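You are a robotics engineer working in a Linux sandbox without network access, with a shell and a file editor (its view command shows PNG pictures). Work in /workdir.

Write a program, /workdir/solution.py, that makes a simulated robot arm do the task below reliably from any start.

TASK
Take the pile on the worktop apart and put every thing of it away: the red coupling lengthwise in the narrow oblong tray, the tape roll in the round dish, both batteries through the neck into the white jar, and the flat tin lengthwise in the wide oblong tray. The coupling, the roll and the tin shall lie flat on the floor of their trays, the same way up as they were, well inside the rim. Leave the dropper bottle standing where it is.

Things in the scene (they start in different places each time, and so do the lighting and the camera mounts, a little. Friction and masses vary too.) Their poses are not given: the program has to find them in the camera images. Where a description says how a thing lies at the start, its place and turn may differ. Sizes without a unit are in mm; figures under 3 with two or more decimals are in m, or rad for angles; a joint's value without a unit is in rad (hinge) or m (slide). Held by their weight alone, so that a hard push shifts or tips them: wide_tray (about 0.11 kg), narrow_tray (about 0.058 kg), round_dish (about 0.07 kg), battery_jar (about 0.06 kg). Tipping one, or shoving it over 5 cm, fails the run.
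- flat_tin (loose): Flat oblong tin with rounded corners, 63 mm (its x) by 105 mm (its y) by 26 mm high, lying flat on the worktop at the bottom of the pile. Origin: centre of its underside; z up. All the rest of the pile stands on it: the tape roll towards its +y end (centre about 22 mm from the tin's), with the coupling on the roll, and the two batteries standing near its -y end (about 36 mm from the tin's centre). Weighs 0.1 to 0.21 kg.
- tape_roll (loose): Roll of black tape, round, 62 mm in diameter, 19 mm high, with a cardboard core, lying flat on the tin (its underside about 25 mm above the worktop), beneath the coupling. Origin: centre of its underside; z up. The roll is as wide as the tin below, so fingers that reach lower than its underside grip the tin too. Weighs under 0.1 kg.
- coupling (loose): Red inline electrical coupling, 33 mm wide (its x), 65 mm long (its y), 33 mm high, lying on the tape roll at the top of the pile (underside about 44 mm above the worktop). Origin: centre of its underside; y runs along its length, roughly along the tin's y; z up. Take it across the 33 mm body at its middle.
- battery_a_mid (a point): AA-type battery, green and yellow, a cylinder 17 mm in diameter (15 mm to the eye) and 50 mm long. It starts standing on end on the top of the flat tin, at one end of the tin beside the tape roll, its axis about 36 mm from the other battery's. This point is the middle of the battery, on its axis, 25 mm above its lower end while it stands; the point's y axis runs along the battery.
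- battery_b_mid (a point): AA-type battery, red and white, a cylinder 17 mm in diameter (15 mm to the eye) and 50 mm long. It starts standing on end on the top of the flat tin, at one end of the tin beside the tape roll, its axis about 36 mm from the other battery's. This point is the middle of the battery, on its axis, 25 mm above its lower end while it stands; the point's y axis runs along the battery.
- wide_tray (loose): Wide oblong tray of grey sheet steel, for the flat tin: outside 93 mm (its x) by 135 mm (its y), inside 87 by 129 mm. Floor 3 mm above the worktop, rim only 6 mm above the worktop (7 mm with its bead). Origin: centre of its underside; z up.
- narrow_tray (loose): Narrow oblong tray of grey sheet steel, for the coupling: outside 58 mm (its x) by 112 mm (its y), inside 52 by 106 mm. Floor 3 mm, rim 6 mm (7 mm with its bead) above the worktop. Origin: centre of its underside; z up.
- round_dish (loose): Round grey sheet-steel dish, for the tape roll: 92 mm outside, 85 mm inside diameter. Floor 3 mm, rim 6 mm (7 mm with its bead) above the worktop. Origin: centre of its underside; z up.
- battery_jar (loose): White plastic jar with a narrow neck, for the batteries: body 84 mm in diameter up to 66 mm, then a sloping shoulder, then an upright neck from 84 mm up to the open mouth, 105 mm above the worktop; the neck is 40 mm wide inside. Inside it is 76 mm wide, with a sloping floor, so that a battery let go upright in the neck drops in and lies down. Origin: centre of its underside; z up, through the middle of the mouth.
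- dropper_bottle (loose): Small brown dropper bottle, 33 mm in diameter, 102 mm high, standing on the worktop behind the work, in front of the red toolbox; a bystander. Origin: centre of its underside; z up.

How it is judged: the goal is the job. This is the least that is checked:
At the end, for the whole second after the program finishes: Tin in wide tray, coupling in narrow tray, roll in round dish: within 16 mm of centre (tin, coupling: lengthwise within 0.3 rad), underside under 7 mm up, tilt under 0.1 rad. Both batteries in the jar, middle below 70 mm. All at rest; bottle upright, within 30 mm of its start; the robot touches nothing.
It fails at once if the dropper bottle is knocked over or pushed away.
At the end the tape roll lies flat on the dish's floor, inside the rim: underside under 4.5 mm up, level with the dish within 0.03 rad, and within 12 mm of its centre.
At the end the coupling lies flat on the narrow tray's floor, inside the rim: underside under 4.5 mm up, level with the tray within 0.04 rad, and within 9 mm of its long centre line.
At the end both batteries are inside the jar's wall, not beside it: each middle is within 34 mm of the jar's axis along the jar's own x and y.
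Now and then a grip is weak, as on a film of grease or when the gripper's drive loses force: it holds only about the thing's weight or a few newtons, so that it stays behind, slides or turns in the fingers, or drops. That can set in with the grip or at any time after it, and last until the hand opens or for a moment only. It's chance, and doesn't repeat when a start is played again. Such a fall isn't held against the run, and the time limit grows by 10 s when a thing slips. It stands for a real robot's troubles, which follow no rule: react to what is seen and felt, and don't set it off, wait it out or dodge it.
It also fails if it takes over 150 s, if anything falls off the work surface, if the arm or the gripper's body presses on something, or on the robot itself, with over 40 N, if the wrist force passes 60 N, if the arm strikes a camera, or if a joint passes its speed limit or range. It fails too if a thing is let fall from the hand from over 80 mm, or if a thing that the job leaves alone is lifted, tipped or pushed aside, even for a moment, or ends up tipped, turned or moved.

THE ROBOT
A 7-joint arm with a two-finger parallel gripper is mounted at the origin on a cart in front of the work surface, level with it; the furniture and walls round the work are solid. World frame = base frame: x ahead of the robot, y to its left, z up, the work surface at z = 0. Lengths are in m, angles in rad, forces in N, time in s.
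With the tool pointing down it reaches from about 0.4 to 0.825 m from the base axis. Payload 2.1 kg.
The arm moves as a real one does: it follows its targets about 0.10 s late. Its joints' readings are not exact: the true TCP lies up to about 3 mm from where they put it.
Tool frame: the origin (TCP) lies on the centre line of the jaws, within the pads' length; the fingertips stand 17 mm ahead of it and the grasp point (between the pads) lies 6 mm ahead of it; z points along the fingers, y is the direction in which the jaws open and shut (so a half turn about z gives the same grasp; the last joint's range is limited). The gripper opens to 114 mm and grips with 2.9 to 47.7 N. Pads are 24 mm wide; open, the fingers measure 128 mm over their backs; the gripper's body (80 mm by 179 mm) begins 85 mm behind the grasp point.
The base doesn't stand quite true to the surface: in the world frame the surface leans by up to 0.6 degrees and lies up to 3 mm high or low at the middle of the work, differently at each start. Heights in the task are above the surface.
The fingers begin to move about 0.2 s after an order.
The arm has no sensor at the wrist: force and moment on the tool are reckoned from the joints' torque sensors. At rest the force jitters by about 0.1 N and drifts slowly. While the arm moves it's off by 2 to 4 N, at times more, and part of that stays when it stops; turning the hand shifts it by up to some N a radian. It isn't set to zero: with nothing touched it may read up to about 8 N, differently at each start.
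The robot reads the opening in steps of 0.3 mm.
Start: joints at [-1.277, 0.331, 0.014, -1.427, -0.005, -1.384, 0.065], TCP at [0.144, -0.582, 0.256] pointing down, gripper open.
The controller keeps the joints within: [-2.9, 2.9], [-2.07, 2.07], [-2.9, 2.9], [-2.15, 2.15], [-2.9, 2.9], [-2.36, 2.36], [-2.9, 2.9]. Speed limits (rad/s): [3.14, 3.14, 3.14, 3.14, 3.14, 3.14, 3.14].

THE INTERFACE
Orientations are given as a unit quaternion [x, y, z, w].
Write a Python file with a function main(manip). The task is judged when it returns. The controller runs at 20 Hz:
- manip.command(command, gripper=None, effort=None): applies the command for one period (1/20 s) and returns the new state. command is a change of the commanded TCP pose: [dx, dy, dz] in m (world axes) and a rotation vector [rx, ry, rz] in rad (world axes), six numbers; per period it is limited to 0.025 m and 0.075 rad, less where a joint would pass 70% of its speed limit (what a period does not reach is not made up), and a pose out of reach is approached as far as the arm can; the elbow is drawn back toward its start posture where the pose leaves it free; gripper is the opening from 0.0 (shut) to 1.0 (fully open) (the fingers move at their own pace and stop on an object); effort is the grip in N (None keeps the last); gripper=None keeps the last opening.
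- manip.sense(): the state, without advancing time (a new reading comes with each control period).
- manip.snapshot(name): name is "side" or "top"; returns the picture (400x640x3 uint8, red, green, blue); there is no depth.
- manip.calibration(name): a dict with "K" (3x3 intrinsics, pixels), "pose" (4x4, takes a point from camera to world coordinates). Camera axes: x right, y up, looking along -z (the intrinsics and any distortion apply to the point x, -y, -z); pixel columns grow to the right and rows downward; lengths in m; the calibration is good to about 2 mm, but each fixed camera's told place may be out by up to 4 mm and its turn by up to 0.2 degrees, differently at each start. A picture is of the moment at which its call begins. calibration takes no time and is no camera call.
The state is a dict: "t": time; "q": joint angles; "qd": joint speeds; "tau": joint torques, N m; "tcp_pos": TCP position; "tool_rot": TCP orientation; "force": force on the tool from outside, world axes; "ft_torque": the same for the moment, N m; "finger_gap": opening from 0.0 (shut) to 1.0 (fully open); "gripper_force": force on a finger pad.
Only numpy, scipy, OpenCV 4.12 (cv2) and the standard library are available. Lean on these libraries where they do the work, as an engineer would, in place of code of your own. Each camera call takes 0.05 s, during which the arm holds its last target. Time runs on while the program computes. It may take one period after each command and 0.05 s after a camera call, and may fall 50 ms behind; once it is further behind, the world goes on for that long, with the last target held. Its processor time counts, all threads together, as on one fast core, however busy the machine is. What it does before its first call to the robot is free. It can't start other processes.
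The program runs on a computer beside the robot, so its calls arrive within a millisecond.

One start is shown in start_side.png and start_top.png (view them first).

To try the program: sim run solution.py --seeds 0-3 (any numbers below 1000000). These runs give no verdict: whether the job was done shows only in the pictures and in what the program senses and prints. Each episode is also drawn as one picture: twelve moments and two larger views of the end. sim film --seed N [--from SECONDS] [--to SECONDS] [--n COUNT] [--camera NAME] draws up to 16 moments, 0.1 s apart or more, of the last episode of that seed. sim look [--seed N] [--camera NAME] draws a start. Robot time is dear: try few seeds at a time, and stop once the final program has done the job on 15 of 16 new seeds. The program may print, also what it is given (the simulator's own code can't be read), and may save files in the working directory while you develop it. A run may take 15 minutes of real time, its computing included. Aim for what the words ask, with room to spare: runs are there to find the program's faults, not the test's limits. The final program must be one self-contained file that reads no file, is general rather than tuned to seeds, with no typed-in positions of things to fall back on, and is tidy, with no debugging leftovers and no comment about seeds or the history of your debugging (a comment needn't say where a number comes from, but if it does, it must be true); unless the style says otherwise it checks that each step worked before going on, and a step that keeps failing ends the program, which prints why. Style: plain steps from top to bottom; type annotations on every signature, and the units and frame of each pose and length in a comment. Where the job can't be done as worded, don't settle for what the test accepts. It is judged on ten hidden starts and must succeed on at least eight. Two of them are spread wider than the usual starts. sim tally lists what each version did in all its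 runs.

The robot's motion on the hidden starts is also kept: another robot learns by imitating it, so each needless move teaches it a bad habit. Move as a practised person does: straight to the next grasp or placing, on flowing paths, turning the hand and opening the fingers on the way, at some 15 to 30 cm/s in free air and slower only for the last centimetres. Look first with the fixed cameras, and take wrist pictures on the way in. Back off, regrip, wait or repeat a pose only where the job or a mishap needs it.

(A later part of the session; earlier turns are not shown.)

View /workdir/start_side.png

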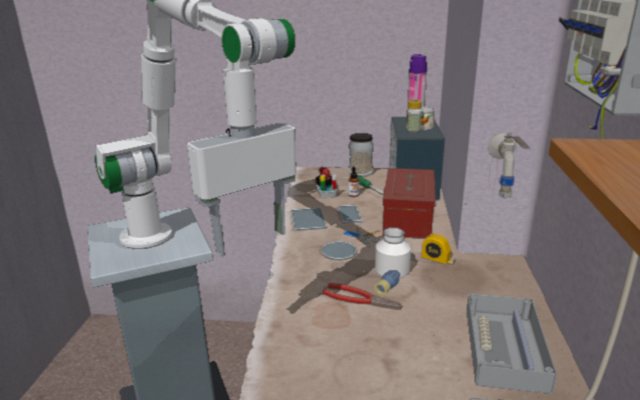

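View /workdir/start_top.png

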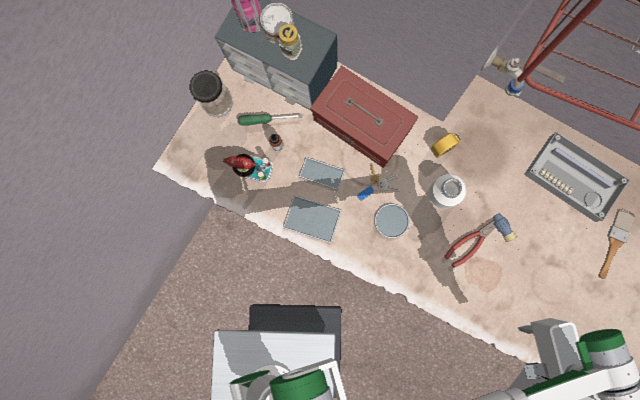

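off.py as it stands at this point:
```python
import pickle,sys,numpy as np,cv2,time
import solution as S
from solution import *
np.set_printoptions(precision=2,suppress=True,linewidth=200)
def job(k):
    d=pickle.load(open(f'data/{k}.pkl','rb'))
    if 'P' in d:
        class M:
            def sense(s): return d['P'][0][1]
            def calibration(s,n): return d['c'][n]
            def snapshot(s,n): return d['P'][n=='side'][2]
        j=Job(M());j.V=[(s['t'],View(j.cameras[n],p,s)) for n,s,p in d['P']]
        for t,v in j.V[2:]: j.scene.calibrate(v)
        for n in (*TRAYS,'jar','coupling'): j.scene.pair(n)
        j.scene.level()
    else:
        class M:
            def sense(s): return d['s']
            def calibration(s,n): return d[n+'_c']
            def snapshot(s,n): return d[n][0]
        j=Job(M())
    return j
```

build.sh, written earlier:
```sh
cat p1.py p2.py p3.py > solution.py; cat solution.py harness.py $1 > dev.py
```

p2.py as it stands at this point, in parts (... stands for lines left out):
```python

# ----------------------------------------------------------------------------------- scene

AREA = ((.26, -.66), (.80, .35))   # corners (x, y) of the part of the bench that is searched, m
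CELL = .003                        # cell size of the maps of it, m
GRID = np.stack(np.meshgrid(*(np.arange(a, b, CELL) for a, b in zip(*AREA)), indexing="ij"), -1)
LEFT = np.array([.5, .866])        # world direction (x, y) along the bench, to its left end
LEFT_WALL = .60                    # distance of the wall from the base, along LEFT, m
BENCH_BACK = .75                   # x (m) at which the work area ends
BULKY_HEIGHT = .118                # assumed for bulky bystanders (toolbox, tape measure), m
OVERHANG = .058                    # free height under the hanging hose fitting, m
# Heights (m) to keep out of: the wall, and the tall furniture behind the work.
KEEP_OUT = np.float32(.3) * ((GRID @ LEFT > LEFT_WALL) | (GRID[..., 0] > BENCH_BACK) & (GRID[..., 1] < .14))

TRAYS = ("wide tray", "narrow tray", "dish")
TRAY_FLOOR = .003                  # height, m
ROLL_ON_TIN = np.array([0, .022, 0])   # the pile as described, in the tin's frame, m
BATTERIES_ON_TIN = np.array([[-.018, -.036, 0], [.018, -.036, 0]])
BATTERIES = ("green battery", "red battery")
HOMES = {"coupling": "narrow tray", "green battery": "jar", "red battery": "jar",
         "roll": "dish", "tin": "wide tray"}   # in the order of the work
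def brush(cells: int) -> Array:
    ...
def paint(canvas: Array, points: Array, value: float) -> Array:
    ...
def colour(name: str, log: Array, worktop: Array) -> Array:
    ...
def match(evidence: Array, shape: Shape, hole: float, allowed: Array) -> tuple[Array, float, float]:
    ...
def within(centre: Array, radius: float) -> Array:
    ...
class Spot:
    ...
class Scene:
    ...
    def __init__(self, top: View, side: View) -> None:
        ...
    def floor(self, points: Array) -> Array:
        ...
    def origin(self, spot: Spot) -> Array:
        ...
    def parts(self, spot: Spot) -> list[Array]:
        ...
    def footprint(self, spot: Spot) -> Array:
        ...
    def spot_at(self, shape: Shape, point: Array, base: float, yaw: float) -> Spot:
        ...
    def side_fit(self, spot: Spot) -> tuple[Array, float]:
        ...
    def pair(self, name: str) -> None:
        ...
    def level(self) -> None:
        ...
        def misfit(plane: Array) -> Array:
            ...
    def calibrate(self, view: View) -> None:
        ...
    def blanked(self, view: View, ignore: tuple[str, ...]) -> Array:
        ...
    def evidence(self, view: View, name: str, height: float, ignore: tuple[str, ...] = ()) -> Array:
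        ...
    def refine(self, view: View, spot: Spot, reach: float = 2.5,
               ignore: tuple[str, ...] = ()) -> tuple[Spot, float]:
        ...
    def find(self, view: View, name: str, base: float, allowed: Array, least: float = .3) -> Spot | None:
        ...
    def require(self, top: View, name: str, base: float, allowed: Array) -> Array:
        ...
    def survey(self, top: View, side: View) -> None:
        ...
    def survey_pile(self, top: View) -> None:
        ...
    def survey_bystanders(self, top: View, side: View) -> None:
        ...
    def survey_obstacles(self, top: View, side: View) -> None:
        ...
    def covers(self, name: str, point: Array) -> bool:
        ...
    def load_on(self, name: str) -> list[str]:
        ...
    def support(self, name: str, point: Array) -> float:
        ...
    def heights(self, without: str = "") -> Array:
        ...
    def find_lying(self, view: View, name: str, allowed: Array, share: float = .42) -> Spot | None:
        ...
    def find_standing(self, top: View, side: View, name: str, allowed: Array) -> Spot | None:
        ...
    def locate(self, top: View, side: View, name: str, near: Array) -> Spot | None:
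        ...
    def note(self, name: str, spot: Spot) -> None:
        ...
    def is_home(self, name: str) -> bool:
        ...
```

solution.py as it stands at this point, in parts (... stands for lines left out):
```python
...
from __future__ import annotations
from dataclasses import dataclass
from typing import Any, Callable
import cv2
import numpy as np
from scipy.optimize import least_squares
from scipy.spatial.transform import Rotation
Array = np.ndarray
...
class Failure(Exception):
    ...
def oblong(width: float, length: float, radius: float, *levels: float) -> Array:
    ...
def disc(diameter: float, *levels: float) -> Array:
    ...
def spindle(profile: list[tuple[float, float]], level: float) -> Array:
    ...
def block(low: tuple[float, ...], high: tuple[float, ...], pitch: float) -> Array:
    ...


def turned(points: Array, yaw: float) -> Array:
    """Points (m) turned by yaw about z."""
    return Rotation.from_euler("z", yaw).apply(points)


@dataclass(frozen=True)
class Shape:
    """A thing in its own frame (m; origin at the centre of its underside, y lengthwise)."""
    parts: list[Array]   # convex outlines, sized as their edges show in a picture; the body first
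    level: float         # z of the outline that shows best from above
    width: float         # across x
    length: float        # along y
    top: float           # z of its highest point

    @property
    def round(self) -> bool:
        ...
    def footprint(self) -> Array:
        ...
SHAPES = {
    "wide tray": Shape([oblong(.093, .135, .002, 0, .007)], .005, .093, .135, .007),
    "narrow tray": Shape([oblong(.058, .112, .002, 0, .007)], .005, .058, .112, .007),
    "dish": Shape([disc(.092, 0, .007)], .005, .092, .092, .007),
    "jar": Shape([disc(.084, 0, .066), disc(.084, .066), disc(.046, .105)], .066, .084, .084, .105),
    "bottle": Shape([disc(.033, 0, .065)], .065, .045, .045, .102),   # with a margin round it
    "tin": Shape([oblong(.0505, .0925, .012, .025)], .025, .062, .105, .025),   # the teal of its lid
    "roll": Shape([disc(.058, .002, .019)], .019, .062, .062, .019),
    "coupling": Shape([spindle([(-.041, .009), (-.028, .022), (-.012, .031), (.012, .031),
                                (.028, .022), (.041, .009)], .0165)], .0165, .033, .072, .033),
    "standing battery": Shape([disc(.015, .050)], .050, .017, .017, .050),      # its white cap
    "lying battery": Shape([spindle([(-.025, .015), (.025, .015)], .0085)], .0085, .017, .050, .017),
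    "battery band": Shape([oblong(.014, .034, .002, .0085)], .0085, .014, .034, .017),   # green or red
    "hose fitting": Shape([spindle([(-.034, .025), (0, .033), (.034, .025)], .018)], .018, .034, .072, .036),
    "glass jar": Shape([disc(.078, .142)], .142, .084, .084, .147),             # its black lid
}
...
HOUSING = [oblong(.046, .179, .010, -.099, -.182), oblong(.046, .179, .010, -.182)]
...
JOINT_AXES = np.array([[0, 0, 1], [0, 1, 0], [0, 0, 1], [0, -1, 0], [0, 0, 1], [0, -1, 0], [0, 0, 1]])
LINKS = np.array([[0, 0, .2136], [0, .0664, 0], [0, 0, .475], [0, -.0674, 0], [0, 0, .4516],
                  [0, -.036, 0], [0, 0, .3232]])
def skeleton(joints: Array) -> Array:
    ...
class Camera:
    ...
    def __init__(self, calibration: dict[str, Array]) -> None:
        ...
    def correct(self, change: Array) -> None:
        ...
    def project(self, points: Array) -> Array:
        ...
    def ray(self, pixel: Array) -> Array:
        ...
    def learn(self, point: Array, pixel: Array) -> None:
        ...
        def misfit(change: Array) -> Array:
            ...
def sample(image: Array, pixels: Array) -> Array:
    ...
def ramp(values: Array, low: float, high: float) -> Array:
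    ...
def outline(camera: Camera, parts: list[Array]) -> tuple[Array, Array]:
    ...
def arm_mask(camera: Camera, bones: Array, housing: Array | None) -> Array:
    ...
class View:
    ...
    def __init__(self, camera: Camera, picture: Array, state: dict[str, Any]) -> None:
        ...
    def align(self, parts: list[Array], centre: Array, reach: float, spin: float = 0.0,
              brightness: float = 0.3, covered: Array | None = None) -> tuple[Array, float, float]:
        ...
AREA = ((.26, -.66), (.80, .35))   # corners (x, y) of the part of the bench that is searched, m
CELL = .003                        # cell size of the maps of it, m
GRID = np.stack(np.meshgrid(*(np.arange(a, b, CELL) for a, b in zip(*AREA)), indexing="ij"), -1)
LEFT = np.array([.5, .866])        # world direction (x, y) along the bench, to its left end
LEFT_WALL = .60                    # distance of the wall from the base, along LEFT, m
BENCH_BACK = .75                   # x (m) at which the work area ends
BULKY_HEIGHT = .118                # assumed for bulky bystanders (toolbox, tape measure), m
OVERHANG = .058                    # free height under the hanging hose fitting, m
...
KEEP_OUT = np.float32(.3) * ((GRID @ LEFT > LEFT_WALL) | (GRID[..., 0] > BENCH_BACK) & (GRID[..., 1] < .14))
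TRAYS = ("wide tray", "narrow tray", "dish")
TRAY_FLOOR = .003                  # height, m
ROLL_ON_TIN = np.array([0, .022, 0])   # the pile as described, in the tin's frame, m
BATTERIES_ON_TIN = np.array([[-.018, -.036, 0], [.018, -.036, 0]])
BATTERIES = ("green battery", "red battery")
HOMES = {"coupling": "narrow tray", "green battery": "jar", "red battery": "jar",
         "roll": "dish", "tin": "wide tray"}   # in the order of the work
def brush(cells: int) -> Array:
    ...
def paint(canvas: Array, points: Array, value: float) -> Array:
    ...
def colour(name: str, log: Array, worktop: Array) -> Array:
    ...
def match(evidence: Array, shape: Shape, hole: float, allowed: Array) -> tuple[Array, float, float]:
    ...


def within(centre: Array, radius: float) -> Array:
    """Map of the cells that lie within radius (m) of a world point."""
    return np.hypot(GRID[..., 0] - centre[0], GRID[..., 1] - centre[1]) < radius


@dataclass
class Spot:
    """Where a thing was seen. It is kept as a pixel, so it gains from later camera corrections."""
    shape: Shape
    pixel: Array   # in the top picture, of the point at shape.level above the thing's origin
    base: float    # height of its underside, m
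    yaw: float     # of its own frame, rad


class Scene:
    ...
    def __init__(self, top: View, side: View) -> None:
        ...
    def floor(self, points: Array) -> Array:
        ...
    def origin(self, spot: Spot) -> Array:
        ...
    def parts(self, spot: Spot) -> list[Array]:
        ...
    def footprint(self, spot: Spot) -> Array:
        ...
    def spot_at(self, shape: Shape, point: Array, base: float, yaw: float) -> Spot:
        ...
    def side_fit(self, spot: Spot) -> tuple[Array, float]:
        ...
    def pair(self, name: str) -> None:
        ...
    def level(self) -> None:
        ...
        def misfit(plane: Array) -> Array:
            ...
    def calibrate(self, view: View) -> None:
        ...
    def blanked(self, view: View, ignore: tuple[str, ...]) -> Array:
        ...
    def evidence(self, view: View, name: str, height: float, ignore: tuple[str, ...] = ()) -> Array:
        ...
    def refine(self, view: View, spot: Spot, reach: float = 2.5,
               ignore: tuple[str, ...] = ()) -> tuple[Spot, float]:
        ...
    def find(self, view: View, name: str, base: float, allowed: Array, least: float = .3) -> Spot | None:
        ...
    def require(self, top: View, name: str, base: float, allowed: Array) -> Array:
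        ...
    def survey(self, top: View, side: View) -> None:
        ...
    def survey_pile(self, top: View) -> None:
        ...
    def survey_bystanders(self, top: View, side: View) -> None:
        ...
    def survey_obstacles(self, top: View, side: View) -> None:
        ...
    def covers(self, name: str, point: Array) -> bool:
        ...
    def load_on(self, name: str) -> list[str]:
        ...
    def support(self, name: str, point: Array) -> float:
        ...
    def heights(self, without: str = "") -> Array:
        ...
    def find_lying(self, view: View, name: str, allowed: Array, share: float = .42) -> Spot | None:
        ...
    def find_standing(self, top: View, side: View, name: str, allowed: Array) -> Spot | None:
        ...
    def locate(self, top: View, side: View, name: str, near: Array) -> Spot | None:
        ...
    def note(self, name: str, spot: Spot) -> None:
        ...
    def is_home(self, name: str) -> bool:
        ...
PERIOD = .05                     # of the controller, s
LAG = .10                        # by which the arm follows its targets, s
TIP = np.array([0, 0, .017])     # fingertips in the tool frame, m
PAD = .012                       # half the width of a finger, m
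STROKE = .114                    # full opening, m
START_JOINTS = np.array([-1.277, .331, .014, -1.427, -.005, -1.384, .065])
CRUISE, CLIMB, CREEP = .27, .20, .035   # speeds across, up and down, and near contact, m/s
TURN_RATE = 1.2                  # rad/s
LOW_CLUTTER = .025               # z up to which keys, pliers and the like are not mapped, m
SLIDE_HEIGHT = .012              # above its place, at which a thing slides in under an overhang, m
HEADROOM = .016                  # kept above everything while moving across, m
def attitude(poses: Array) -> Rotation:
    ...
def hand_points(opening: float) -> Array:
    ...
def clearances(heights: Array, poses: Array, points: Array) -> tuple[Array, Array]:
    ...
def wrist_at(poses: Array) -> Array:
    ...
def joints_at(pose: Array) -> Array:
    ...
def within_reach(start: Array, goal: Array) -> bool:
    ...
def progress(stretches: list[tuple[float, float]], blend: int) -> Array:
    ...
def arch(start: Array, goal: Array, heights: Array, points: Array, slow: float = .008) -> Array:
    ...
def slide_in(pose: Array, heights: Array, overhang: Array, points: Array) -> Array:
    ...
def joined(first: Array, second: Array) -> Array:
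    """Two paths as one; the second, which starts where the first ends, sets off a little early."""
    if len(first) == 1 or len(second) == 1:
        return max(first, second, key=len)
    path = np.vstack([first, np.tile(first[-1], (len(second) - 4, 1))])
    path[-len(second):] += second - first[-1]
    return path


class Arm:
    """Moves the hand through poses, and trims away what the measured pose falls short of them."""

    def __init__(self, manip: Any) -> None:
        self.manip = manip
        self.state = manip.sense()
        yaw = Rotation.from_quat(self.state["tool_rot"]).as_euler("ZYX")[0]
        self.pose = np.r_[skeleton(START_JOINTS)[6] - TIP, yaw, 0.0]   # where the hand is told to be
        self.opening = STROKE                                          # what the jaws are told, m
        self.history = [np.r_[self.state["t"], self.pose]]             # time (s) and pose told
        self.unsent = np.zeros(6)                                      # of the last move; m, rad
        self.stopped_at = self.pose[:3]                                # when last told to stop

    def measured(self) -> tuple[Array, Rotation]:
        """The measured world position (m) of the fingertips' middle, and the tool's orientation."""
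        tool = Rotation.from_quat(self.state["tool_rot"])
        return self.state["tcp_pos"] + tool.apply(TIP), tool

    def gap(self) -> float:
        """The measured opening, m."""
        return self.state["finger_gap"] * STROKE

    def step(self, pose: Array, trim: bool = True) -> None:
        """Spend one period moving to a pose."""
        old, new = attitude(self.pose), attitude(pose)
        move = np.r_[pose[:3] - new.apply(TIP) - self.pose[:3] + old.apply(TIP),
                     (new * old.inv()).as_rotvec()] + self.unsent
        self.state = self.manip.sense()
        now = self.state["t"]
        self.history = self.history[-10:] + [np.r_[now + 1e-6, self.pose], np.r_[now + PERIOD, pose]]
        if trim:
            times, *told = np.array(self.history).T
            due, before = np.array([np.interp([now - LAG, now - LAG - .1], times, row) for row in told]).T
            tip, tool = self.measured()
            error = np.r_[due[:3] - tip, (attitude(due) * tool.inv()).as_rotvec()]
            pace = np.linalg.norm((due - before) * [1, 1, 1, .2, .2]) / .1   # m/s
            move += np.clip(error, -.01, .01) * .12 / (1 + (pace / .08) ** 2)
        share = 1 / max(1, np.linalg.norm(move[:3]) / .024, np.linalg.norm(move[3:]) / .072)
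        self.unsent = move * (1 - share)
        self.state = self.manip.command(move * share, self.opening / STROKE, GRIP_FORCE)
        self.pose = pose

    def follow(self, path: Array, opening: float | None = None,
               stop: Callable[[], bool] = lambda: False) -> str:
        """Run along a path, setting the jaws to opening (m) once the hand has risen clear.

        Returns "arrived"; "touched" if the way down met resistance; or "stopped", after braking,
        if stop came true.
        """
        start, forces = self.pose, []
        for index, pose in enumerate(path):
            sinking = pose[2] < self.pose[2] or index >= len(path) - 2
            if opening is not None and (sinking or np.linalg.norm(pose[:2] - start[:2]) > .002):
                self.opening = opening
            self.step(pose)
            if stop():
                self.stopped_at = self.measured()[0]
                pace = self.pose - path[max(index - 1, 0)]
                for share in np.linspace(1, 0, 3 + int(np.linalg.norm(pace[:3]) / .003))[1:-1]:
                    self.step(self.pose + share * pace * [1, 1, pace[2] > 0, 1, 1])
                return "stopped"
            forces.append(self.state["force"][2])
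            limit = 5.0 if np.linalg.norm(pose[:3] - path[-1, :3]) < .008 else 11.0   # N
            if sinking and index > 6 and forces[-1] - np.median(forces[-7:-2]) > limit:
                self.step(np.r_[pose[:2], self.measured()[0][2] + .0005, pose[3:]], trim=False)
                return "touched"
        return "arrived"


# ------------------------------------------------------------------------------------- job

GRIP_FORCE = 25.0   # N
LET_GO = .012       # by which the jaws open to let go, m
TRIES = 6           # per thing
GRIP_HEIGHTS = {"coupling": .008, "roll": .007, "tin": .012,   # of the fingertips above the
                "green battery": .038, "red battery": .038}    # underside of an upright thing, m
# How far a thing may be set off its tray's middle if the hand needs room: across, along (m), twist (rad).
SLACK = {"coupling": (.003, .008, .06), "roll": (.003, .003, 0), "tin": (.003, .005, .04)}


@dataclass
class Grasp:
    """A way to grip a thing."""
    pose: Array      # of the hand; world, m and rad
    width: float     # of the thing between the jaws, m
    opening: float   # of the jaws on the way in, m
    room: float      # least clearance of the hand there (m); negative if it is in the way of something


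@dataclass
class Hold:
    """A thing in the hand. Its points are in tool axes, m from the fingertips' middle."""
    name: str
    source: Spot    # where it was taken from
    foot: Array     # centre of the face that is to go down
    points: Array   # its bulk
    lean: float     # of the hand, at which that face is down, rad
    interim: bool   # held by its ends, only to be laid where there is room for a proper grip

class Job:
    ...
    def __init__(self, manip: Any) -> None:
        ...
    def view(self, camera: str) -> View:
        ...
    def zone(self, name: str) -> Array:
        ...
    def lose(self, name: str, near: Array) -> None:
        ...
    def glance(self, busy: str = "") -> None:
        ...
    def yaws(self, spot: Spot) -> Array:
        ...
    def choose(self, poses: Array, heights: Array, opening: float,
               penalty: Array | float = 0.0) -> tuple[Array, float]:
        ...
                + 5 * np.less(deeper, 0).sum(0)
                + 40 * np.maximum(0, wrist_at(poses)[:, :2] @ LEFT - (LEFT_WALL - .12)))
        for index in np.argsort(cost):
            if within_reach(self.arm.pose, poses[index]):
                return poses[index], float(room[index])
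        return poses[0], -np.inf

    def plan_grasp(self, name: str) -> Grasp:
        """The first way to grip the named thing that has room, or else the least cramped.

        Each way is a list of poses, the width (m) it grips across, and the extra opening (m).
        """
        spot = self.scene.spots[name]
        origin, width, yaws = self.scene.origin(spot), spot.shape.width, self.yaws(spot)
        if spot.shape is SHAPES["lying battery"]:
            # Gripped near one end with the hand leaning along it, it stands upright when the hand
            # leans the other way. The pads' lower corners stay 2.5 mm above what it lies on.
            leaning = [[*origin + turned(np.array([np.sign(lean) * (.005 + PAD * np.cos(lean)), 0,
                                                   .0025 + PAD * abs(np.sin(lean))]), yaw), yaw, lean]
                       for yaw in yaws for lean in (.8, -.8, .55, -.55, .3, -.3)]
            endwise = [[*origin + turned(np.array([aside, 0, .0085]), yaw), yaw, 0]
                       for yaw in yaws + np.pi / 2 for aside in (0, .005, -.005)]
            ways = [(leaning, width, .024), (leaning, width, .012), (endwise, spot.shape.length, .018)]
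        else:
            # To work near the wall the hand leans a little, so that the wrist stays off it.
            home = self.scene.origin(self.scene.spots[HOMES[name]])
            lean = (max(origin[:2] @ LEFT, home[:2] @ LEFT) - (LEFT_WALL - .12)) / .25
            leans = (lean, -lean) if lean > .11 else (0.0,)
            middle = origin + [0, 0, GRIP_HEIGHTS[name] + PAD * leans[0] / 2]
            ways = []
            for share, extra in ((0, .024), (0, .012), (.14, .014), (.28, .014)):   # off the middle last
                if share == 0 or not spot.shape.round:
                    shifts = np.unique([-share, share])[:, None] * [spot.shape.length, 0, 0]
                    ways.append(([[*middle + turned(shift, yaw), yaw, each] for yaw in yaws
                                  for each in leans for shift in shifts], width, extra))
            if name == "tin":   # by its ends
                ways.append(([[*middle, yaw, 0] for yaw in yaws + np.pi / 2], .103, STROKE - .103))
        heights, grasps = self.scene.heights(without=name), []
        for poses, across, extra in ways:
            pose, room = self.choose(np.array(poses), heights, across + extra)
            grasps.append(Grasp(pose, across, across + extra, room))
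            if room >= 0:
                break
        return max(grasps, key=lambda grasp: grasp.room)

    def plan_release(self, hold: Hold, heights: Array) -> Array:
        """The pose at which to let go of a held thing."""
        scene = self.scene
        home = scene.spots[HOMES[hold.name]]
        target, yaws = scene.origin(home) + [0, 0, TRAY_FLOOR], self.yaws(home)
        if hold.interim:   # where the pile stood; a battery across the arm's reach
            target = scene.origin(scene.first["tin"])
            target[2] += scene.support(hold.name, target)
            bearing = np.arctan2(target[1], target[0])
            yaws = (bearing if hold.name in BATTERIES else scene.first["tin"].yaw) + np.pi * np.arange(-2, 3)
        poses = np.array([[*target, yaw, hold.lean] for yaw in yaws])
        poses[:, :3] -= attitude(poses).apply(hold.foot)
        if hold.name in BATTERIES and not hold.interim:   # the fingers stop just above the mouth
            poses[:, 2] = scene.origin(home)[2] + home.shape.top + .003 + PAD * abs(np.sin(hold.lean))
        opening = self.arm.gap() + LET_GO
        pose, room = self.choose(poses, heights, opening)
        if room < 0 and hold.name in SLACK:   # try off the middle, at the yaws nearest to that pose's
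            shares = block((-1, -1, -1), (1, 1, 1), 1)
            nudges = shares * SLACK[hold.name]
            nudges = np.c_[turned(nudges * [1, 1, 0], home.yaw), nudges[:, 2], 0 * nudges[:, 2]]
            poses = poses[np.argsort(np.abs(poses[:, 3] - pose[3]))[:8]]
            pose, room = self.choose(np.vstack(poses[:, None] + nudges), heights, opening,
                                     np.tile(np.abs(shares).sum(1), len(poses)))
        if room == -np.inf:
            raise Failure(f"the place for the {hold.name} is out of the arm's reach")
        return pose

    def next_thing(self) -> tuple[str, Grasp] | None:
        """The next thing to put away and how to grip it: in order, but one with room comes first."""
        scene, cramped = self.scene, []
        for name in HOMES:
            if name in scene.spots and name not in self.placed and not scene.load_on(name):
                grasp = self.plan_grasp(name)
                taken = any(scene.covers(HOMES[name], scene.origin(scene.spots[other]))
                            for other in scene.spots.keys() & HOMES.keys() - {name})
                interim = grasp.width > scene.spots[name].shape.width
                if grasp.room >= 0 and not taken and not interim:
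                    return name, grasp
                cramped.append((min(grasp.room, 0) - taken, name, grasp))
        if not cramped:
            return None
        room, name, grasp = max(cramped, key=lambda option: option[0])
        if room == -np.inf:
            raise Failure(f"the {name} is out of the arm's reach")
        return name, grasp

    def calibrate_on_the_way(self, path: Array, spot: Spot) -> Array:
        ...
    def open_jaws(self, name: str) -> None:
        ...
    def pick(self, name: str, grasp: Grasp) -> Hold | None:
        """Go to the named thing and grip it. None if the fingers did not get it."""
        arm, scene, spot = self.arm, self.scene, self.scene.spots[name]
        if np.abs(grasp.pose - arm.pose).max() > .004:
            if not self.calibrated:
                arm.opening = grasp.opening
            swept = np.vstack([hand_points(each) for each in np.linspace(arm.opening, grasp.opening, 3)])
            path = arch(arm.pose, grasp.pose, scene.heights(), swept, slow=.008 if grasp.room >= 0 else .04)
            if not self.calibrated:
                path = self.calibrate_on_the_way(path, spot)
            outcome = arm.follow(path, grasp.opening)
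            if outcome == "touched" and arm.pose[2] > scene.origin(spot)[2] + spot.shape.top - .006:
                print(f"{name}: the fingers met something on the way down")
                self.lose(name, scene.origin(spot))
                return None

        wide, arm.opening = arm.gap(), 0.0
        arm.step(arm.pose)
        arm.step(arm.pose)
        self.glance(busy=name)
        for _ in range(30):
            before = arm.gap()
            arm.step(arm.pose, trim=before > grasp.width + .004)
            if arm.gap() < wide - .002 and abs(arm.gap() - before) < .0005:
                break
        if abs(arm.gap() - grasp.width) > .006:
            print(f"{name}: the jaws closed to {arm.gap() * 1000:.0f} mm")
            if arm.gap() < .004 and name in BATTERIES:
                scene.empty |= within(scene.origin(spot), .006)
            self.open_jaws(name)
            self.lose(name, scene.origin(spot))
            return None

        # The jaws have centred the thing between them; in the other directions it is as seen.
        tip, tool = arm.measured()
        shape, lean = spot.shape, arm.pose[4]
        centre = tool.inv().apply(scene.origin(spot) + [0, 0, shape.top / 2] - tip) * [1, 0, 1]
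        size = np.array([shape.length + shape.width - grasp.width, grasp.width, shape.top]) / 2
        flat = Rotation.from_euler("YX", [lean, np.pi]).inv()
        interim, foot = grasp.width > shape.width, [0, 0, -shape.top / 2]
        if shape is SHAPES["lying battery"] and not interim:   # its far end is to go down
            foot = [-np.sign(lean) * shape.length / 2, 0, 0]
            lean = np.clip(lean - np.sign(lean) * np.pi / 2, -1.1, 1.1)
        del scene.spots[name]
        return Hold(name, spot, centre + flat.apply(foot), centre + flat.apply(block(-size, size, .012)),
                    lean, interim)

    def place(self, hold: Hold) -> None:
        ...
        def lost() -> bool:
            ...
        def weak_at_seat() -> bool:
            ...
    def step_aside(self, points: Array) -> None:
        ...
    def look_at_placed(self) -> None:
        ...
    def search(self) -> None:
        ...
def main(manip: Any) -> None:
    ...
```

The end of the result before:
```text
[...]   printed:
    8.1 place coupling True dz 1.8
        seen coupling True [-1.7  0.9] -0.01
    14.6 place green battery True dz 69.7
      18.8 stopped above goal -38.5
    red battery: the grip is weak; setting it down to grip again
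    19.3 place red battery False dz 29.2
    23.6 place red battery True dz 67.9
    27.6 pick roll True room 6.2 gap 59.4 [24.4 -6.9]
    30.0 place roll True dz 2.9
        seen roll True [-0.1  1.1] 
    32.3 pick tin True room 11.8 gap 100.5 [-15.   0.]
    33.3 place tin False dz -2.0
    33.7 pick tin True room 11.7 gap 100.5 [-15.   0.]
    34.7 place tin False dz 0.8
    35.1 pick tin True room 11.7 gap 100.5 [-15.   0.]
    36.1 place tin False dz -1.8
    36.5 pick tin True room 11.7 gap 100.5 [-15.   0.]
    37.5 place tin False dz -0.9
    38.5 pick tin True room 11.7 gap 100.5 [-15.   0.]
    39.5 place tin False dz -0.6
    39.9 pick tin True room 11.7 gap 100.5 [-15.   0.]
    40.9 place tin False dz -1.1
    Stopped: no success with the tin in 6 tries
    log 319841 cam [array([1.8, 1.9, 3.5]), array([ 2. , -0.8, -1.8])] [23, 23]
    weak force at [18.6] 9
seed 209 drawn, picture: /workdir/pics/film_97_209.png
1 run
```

```bash
cd /workdir && cat > e6.py <<'E'
from off import *
j=job('r319841');sc=j.scene;print({n:((sc.origin(s)*1000).round(),round(s.yaw,2)) for n,s in sc.spots.items()})
for n in ('coupling',*BATTERIES,'roll'): del sc.spots[n]
j.arm.pose=np.array([.55,.05,.05,.4,0]);oc=j.choose
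def ch(p,h,o,*a):
    r=oc(p,h,o,*a);c,w=clearances(h,r[0][None],hand_points(o));print(r[0]*1000,round(r[1],3),o,w[0,c[0].argmin()]*1000,hand_points(o)[c[0].argmin()]*1000);return r
j.choose=ch;j.plan_grasp('tin')
E
python e6.py
```

```text
{'coupling': (array([667., 209.,  44.]), np.float64(2.98)), 'roll': (array([665., 206.,  25.]), np.float64(0.0)), 'wide tray': (array([ 476., -472.,    3.]), np.float64(2.75)), 'narrow tray': (array([458., -79.,   2.]), np.float64(0.16)), 'dish': (array([600.,  -1.,   1.]), np.float64(0.0)), 'jar': (array([ 336., -356.,    3.]), np.float64(0.0)), 'green battery': (array([632., 155.,  26.]), np.float64(0.0)), 'red battery': (array([668., 146.,  26.]), np.float64(0.0)), 'tin': (array([659., 185.,   0.]), np.float64(-0.26)), 'bottle': (array([ 588., -126.,    2.]), 0), 'glass jar': (array([771., 180.,  -0.]), np.float64(0.0)), 'hose fitting': (array([ 438., -578.,   62.]), np.float64(2.1))}
[ 658.94  184.73   12.43 1309.22    0.  ] -0.032 0.086 [747.09 146.64 122.43] [ -14.   95. -110.]
[ 658.94  184.73   12.43 1309.22    0.  ] -0.032 0.074 [747.09 146.64 122.43] [ -14.   95. -110.]
[ 655.14  170.53   12.43 1309.22    0.  ] -0.041 0.076 [746.91 145.96 122.43] [   0.   95. -110.]
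[ 651.34  156.33   12.43 1309.22    0.  ] -0.046 0.076 [746.73 145.29 122.43] [  14.   95. -110.]
[ 658.94  184.73   12.43 -261.58    0.  ] 0.012 0.114 [630.8  126.01  12.43] [-12.  64.   0.]
```

```bash
cd /workdir && python - <<'E'
def rep(s,a,b):
    assert s.count(a)==1,(a,s.count(a));return s.replace(a,b)
s=open('p3.py').read()
a=s.index('    def plan_grasp');b=s.index('    def plan_release')
s=s[:a]+'''    def ways_lying(self, spot: Spot) -> list[Way]:
        """Ways to grip a lying battery, best first.

        Gripped near one end with the hand leaning along it, it stands upright when the hand leans
        the other way. The pads' lower corners stay 2.5 mm above what it lies on.
        """
        origin, yaws = self.scene.origin(spot), self.yaws(spot)
        leaning = [[*origin + turned(np.array([np.sign(lean) * (.005 + PAD * np.cos(lean)), 0,
                                               .0025 + PAD * abs(np.sin(lean))]), yaw), yaw, lean]
                   for yaw in yaws for lean in (.8, -.8, .55, -.55, .3, -.3)]
        endwise = [[*origin + turned(np.array([aside, 0, .0085]), yaw), yaw, 0]
                   for yaw in yaws + np.pi / 2 for aside in (0, .005, -.005)]
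        return [(leaning, spot.shape.width, .024), (leaning, spot.shape.width, .012),
                (endwise, spot.shape.length, .018)]

    def ways_upright(self, name: str, heights: Array) -> list[Way]:
        """Ways to grip the named thing as it is meant to stand, best first."""
        scene = self.scene
        spot, tray = scene.spots[name], scene.spots[HOMES[name]]
        origin, home, shape = scene.origin(spot), scene.origin(tray), spot.shape
        # To work near the wall the hand leans a little, so that the wrist stays off it.
        lean = (max(origin[:2] @ LEFT, home[:2] @ LEFT) - (LEFT_WALL - .12)) / .25
        leans = (lean, -lean) if lean > .11 else (0.0,)
        rise = np.array([0, 0, GRIP_HEIGHTS[name] + PAD * leans[0] / 2])

        def poses(centre: Array, yaws: Array, shift: float = 0.0) -> list[list[float]]:
            """Grips on the thing at centre (world, m), off its middle by shift (m)."""
            return [[*centre + rise + turned(np.array([aside, 0, 0]), yaw), yaw, each]
                    for yaw in yaws for each in leans for aside in {-shift, shift}]

        ways = [(poses(origin, self.yaws(spot)), shape.width, extra) for extra in (.024, .012)]
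        if name == "tin":   # by its ends; first, if only so there is room for the hand at its tray
            across, along = (self.choose(np.array(poses(home + [0, 0, TRAY_FLOOR], self.yaws(tray) + turn)),
                                         heights, opening)[1]
                             for turn, opening in ((0, shape.width + LET_GO), (np.pi / 2, STROKE)))
            endwise = (poses(origin, self.yaws(spot) + np.pi / 2), TIN_LENGTH, STROKE - TIN_LENGTH)
            ways.insert(0 if across < 0 <= along else 2, endwise)
        if not shape.round:
            ways += [(poses(origin, self.yaws(spot), share * shape.length), shape.width, .014)
                     for share in (.14, .28)]
        return ways

    def plan_grasp(self, name: str) -> Grasp:
        """The first way to grip the named thing that has room, or else the least cramped."""
        spot, heights, grasps = self.scene.spots[name], self.scene.heights(without=name), []
        lying = spot.shape is SHAPES["lying battery"]
        for poses, width, extra in self.ways_lying(spot) if lying else self.ways_upright(name, heights):
            pose, room = self.choose(np.array(poses), heights, width + extra)
            grasps.append(Grasp(pose, width, width + extra, room))
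            if room >= 0:
                break
        return max(grasps, key=lambda grasp: grasp.room)

'''+s[b:]
s=rep(s,'''

@dataclass
class Grasp:''','''TIN_LENGTH = .103   # between the pads, m

# A way to grip: poses to choose from, the width (m) between the jaws, and the extra opening (m).
Way = tuple[list[list[float]], float, float]


@dataclass
class Grasp:''')
s=rep(s,'''    interim: bool   # held by its ends, only to be laid where there is room for a proper grip
''','''    endwise: bool   # held by its ends

    @property
    def interim(self) -> bool:
        """Whether it cannot go home so, and is only to be laid where there is room for a proper grip."""
        return self.endwise and self.name in BATTERIES
''')
s=rep(s,'''        target, yaws = scene.origin(home) + [0, 0, TRAY_FLOOR], self.yaws(home)
        if hold.interim:   # where the pile stood; a battery across the arm's reach
''','''        target, yaws = scene.origin(home) + [0, 0, TRAY_FLOOR], self.yaws(home) + hold.endwise * np.pi / 2
        if hold.interim:   # where the pile stood, across the arm's reach
''')
s=rep(s,'''            bearing = np.arctan2(target[1], target[0])
            yaws = (bearing if hold.name in BATTERIES else scene.first["tin"].yaw) + np.pi * np.arange(-2, 3)
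''','''            yaws = np.arctan2(target[1], target[0]) + np.pi * np.arange(-2, 3)
''')
s=rep(s,'''                interim = grasp.width > scene.spots[name].shape.width
''','''                interim = name in BATTERIES and grasp.width > scene.spots[name].shape.width
''')
s=rep(s,'''        interim, foot = grasp.width > shape.width, [0, 0, -shape.top / 2]
        if shape is SHAPES["lying battery"] and not interim:''','''        endwise, foot = grasp.width > shape.width, [0, 0, -shape.top / 2]
        if shape is SHAPES["lying battery"] and not endwise:''')
s=rep(s,'''                    lean, interim)''','''                    lean, endwise)''')
s=rep(s,'opening = self.arm.gap() + LET_GO','opening = min(self.arm.gap() + LET_GO, STROKE)')
open('p3.py','w').write(s)
E
sh build.sh; awk 'length>110' solution.py; python e6.py | tail -5
cat > e7.py <<'E'
from off import *
from multiprocessing import Pool
import collections
N=(*TRAYS,'jar','tin');pool=[]
for k in range(48):
    s=job(f'g{k}').scene;pool.append({n:(s.origin(s.spots[n]),s.spots[n].yaw) for n in (*N,'bottle')})
print({n:np.ptp([(p[n][1]+1.57)%np.pi for p in pool]).round(2) for n in N})
def one(i):
    rng=np.random.default_rng(i);j=job('g3');sc=j.scene;P=pool[i%48];perm=rng.permutation(5)
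    L={n:P[N[m]][0]+np.r_[rng.uniform(-.025,.025,2),0] for n,m in zip(N,perm)}
    for n in N:
        yaw=rng.uniform(0,6.28) if n=='tin' else rng.uniform(-.5,.5);sc.spots[n]=sc.spot_at(SHAPES[n],L[n],0,yaw)
    sc.spots['bottle']=sc.spot_at(SHAPES['bottle'],P['bottle'][0],0,0);ty=sc.spots['tin'].yaw
    for n,o,b in(('roll',ROLL_ON_TIN,.025),('coupling',ROLL_ON_TIN,.044),('green battery',BATTERIES_ON_TIN[0],.025),('red battery',BATTERIES_ON_TIN[1],.025)):
        sc.spots[n]=sc.spot_at(sc.spots[n].shape,L['tin']+turned(o,ty),b,ty)
    F=[sc.footprint(sc.spots[n])[:,:2] for n in (*N,'bottle','glass jar')]
    if min(np.linalg.norm(a[:,None]-b,axis=2).min() for x,a in enumerate(F) for b in F[:x])<.02: return None
    if any((f@LEFT).max()>.585 or sample(sc.bulky,((f-AREA[0])/CELL)[None,:,::-1]).max()>0 for f in F[:5]): return None
    if min(np.linalg.norm(L[n][:2]-[.45,-.57]) for n in('jar','tin'))<.09: return None
    O={n:sc.origin(s) for n,s in sc.spots.items()};out=[]
    try:
      while (nx:=j.next_thing()):
        n,g=nx;sp=sc.spots[n];j.arm.pose=g.pose;del sc.spots[n];shp=sp.shape
        ce=attitude(g.pose).inv().apply(O[n]+[0,0,shp.top/2]-g.pose[:3])*[1,0,1];sz=np.array([shp.length+shp.width-g.width,g.width,shp.top])/2;fl=Rotation.from_euler('YX',[g.pose[4],np.pi]).inv()
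        h=Hold(n,sp,ce+fl.apply([0,0,-shp.top/2]),ce+fl.apply(block(-sz,sz,.012)),g.pose[4],g.width>shp.width);H=sc.heights();j.arm.state=dict(j.arm.state,finger_gap=g.width/STROKE)
        goal=j.plan_release(h,H);E=cv2.erode(H,brush(7));hp=hand_points(min(g.width+.012,STROKE));c,w=clearances(E,goal[None],hp);j.arm.pose=goal;j.placed.add(n)
        if g.room<0: out.append(f'grasp {n} at {O[n][:2]} yaw {sp.yaw%np.pi:.2f} {g.room:.3f} pt {(lambda c,w:w[0,c[0].argmin()])(*clearances(H,g.pose[None],hand_points(g.opening)))}')
        if c.min()<0: out.append(f'release {n} at {O[HOMES[n]][:2]} {c.min():.3f} pt {w[0,c[0].argmin()]}')
        if h.endwise: out.append('endwise')
        if n not in BATTERIES: sc.spots[n]=sc.spot_at(SHAPES[n],O[HOMES[n]],.003,sc.spots[HOMES[n]].yaw)
    except Failure as e: out.append(f'FAIL {e} {O[n][:2]} {O[HOMES[n]][:2]} tin {O["tin"][:2]} {ty%np.pi:.2f}')
    return out
R=[r for r in Pool(4).map(one,range(900)) if r is not None];print(len(R),sum(r==['endwise'] for r in R))
for r in sorted(r for r in R if r and r!=['endwise']): print(r)
E
python e7.py
```

```text
[ 476.13 -471.67   18.26 1177.      0.  ] 0.008 0.074 [ 430.89 -465.87   18.26] [-12. -44.   0.]
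[ 476.13 -471.67   18.26 -393.79    0.  ] 0.008 0.114 [ 440.49 -526.17   18.26] [-12.  64.   0.]
[ 658.94  184.73   12.43 1309.22    0.  ] -0.032 0.086 [747.09 146.64 122.43] [ -14.   95. -110.]
[ 658.94  184.73   12.43 1309.22    0.  ] -0.032 0.074 [747.09 146.64 122.43] [ -14.   95. -110.]
[ 658.94  184.73   12.43 -261.58    0.  ] 0.012 0.114 [630.8  126.01  12.43] [-12.  64.   0.]
{'wide tray': np.float64(0.79), 'narrow tray': np.float64(0.78), 'dish': np.float64(0.0), 'jar': np.float64(0.0), 'tin': np.float64(2.98)}
387 22
['grasp green battery at [ 0.49 -0.05] yaw 0.21 -0.001 pt [ 0.51 -0.04  0.06]']
['grasp green battery at [0.61 0.26] yaw 0.85 -0.006 pt [0.63 0.25 0.06]', 'grasp red battery at [0.59 0.23] yaw 0.85 -0.008 pt [0.61 0.22 0.06]', 'grasp coupling at [0.65 0.21] yaw 0.85 -0.138 pt [0.69 0.3  0.16]', 'endwise']
['grasp green battery at [0.65 0.2 ] yaw 0.72 -0.012 pt [0.67 0.21 0.06]', 'grasp red battery at [0.68 0.23] yaw 0.72 -0.013 pt [0.65 0.23 0.06]', 'grasp coupling at [0.63 0.26] yaw 0.72 -0.146 pt [0.75 0.27 0.15]', 'endwise']
['grasp red battery at [ 0.62 -0.02] yaw 0.74 -0.010 pt [ 0.64 -0.    0.06]', 'grasp coupling at [ 0.68 -0.05] yaw 0.74 -0.138 pt [0.75 0.01 0.16]']
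['grasp red battery at [0.6  0.22] yaw 1.19 -0.001 pt [0.62 0.21 0.06]', 'grasp green battery at [0.61 0.25] yaw 1.19 -0.117 pt [0.7  0.28 0.18]', 'grasp coupling at [0.66 0.21] yaw 1.19 -0.142 pt [0.65 0.32 0.16]', 'grasp tin at [0.64 0.22] yaw 1.19 -0.023 pt [0.73 0.19 0.12]', 'endwise']
['grasp red battery at [0.6 0.2] yaw 1.37 -0.012 pt [0.61 0.22 0.06]', 'grasp green battery at [0.61 0.24] yaw 1.37 -0.012 pt [0.62 0.23 0.07]', 'grasp coupling at [0.66 0.21] yaw 1.37 -0.135 pt [0.68 0.3  0.17]', 'grasp tin at [0.64 0.21] yaw 1.37 -0.025 pt [0.73 0.17 0.12]', 'endwise']
['grasp red battery at [0.64 0.01] yaw 0.29 -0.010 pt [0.66 0.02 0.06]', 'grasp green battery at [0.68 0.02] yaw 0.29 -0.014 pt [0.67 0.   0.06]', 'grasp coupling at [ 0.67 -0.04] yaw 0.29 -0.138 pt [0.76 0.02 0.16]', 'endwise']
['grasp red battery at [0.66 0.21] yaw 0.42 -0.010 pt [0.63 0.22 0.07]', 'grasp coupling at [0.62 0.26] yaw 0.42 -0.133 pt [0.71 0.28 0.17]', 'endwise']
['grasp red battery at [0.66 0.23] yaw 2.95 -0.004 pt [0.68 0.22 0.06]', 'grasp green battery at [0.7  0.22] yaw 2.95 -0.004 pt [0.7  0.2  0.07]', 'grasp coupling at [0.67 0.17] yaw 2.95 -0.138 pt [0.76 0.12 0.16]', 'grasp tin at [0.67 0.19] yaw 2.95 -0.087 pt [0.76 0.15 0.12]']
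['grasp red battery at [0.67 0.23] yaw 1.33 -0.004 pt [0.67 0.21 0.06]', 'grasp green battery at [0.66 0.2 ] yaw 1.33 -0.014 pt [0.64 0.21 0.06]', 'grasp coupling at [0.61 0.23] yaw 1.33 -0.138 pt [0.66 0.32 0.16]', 'release coupling at [ 0.47 -0.56] -0.083 pt [ 0.45 -0.56  0.01]', 'endwise']
['grasp tin at [0.64 0.21] yaw 0.19 -0.025 pt [0.74 0.2  0.12]']
['release coupling at [ 0.67 -0.03] -0.179 pt [ 0.77 -0.05  0.12]']
['release coupling at [0.64 0.2 ] -0.026 pt [0.74 0.19 0.12]']
['release coupling at [0.65 0.2 ] -0.026 pt [0.74 0.19 0.12]']
['release coupling at [0.66 0.2 ] -0.026 pt [0.74 0.17 0.12]']
```

```bash
cd /workdir && cat > e8.py <<'E'
from off import *
j=job('r319841');sc=j.scene;d=pickle.load(open('data/r319841.pkl','rb'));T=[]
X,Y=np.meshgrid(np.arange(1.0,.55,-.001),np.arange(.35,-.55,-.001),indexing='ij')
for h in(0,.2):
    im=sample(d['P'][0][2],sc.top.project(np.dstack([X,Y,X*0+h])))[...,::-1].copy()
    for x in(.75,.8,.85): cv2.line(im,(0,int((1-x)*1000)),(900,int((1-x)*1000)),(0,255,255),1)
    for y in(.2,.1,0,-.1,-.2,-.3,-.4): cv2.putText(im,'|%.1f'%y,(int((.35-y)*1000),440),0,.5,(255,0,0),1)
    T.append(im)
cv2.imwrite('z1.png',np.vstack(T))
E
python e8.py
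```

View /workdir/z1.png

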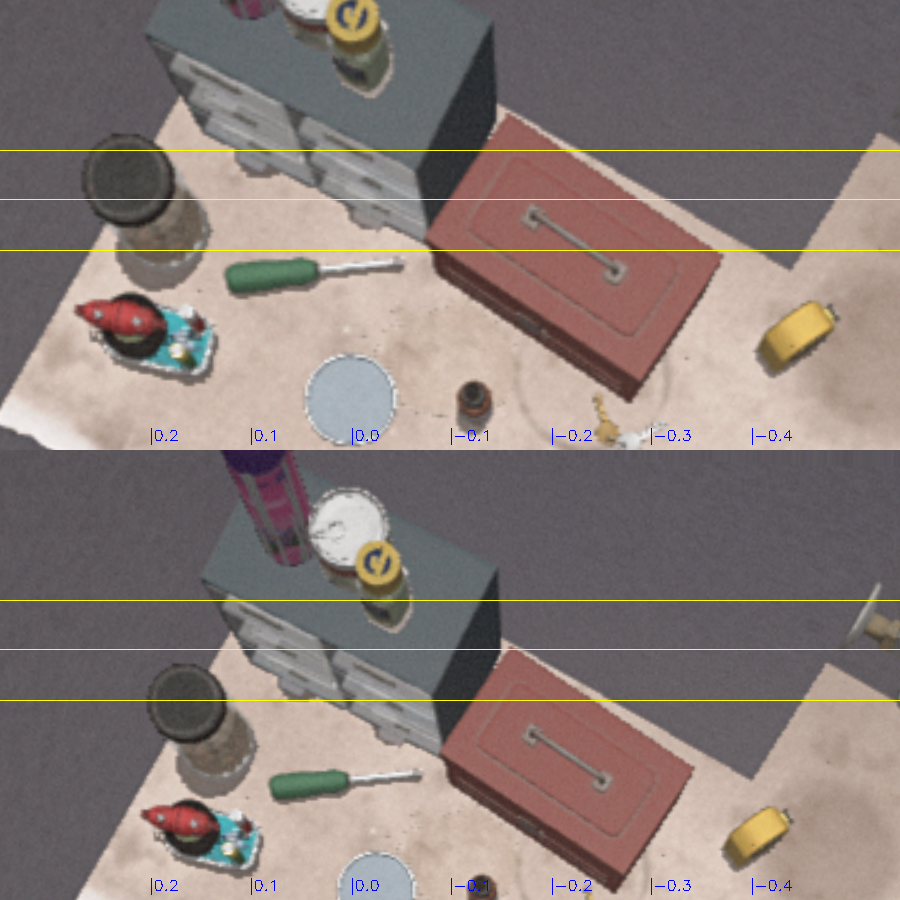

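```bash
cd /workdir && python - <<'E'
def rep(s,a,b):
    assert s.count(a)==1,(a,s.count(a));return s.replace(a,b)
s=open('p2.py').read()
s=rep(s,'(GRID[..., 0] > BENCH_BACK) & (GRID[..., 1] < .14))','(GRID[..., 0] > BENCH_BACK) & (GRID @ BACK > CABINET))')
s=rep(s,'KEEP_OUT = np.float32(.3) * ((GRID @ LEFT > LEFT_WALL) | ','KEEP_OUT = np.float32(.3) * ((GRID @ LEFT > LEFT_WALL)\n                             | ')
s=rep(s,'''LEFT_WALL = .60 ''','''BACK = np.array([.866, -.5])       # world direction (x, y) across the bench, to its back
CABINET = .67                      # distance of the drawer cabinet from the base, along BACK, m
LEFT_WALL = .60 ''')
s=rep(s,'# Heights (m) to keep out of: the wall, and the tall furniture behind the work.','# Heights (m) to keep out of: the wall at the left, and the cabinet and the wall behind the work.')
open('p2.py','w').write(s)
E
sh build.sh; python e7.py | cut -c1-150; python d3.py | grep -E 'FAIL|INCOMP|reach'; python d3.py q | diff - b.txt; sim run dev.py --seeds 209 | cut -c1-200
```

```text
{'wide tray': np.float64(0.79), 'narrow tray': np.float64(0.78), 'dish': np.float64(0.0), 'jar': np.float64(0.0), 'tin': np.float64(2.98)}
387 21
['grasp green battery at [ 0.49 -0.05] yaw 0.21 -0.001 pt [ 0.51 -0.04  0.06]']
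['grasp green battery at [0.61 0.26] yaw 0.85 -0.006 pt [0.63 0.25 0.06]', 'grasp red battery at [0.59 0.23] yaw 0.85 -0.008 pt [0.61 0.22 0.06]', 'gr
['grasp green battery at [0.65 0.2 ] yaw 0.72 -0.012 pt [0.67 0.21 0.06]', 'grasp red battery at [0.68 0.23] yaw 0.72 -0.013 pt [0.65 0.23 0.06]', 'gr
['grasp green battery at [0.68 0.02] yaw 0.29 -0.007 pt [0.65 0.02 0.06]', 'grasp coupling at [ 0.67 -0.04] yaw 0.29 -0.138 pt [ 0.77 -0.01  0.16]', '
['grasp red battery at [0.6  0.22] yaw 1.19 -0.001 pt [0.62 0.21 0.06]', 'grasp green battery at [0.61 0.25] yaw 1.19 -0.117 pt [0.7  0.28 0.18]', 'gr
['grasp red battery at [0.6 0.2] yaw 1.37 -0.012 pt [0.61 0.22 0.06]', 'grasp green battery at [0.61 0.24] yaw 1.37 -0.012 pt [0.62 0.23 0.07]', 'gras
['grasp red battery at [0.66 0.21] yaw 0.42 -0.010 pt [0.63 0.22 0.07]', 'grasp coupling at [0.62 0.26] yaw 0.42 -0.133 pt [0.71 0.28 0.17]', 'endwise
['grasp red battery at [0.67 0.23] yaw 1.33 -0.004 pt [0.67 0.21 0.06]', 'grasp green battery at [0.66 0.2 ] yaw 1.33 -0.014 pt [0.64 0.21 0.06]', 'gr
['grasp tin at [0.64 0.21] yaw 0.19 -0.025 pt [0.74 0.2  0.12]']
['grasp tin at [0.67 0.19] yaw 2.95 -0.025 pt [0.77 0.2  0.12]']
['release coupling at [ 0.67 -0.03] -0.179 pt [ 0.77 -0.05  0.12]']
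['release coupling at [0.64 0.2 ] -0.026 pt [0.74 0.19 0.12]']
['release coupling at [0.65 0.2 ] -0.026 pt [0.74 0.19 0.12]']
['release coupling at [0.66 0.2 ] -0.026 pt [0.74 0.17 0.12]']
14c14
<      plan tin room 12.0 open 0.011 release room 15.0 lean 0.00 motor 0.266
---
>      plan tin room 12.0 open 0.014 release room 8.0 lean 0.00 motor 0.280
seed 209: ran (37.89 s, 0.29 s of it while the program computed)
  peaks (forces smoothed over 0.04 s; joint_speed as a share of its limit): {'wrist_N': 6.39, 'joint_speed': 0.51}
  printed:
    8.1 place coupling True dz 2.0
        seen coupling True [-1.8  0.9] -0.01
    14.6 place green battery True dz 69.7
    22.3 place red battery True dz 69.3
    26.3 pick roll True room 6.2 gap 59.4 [24.4 -7. ]
    28.7 place roll True dz 2.9
        seen roll True [0.1 1.3] 
    35.1 place tin True dz 1.9
        seen tin True [ 0.2 -2.1] 0.04
    Everything is put away.
    log 319841 cam [array([1.9, 2. , 3.2]), array([ 1.3,  0.4, -2.7])] [12, 12]
seed 209 drawn, picture: /workdir/pics/film_98_209.png
1 run
```

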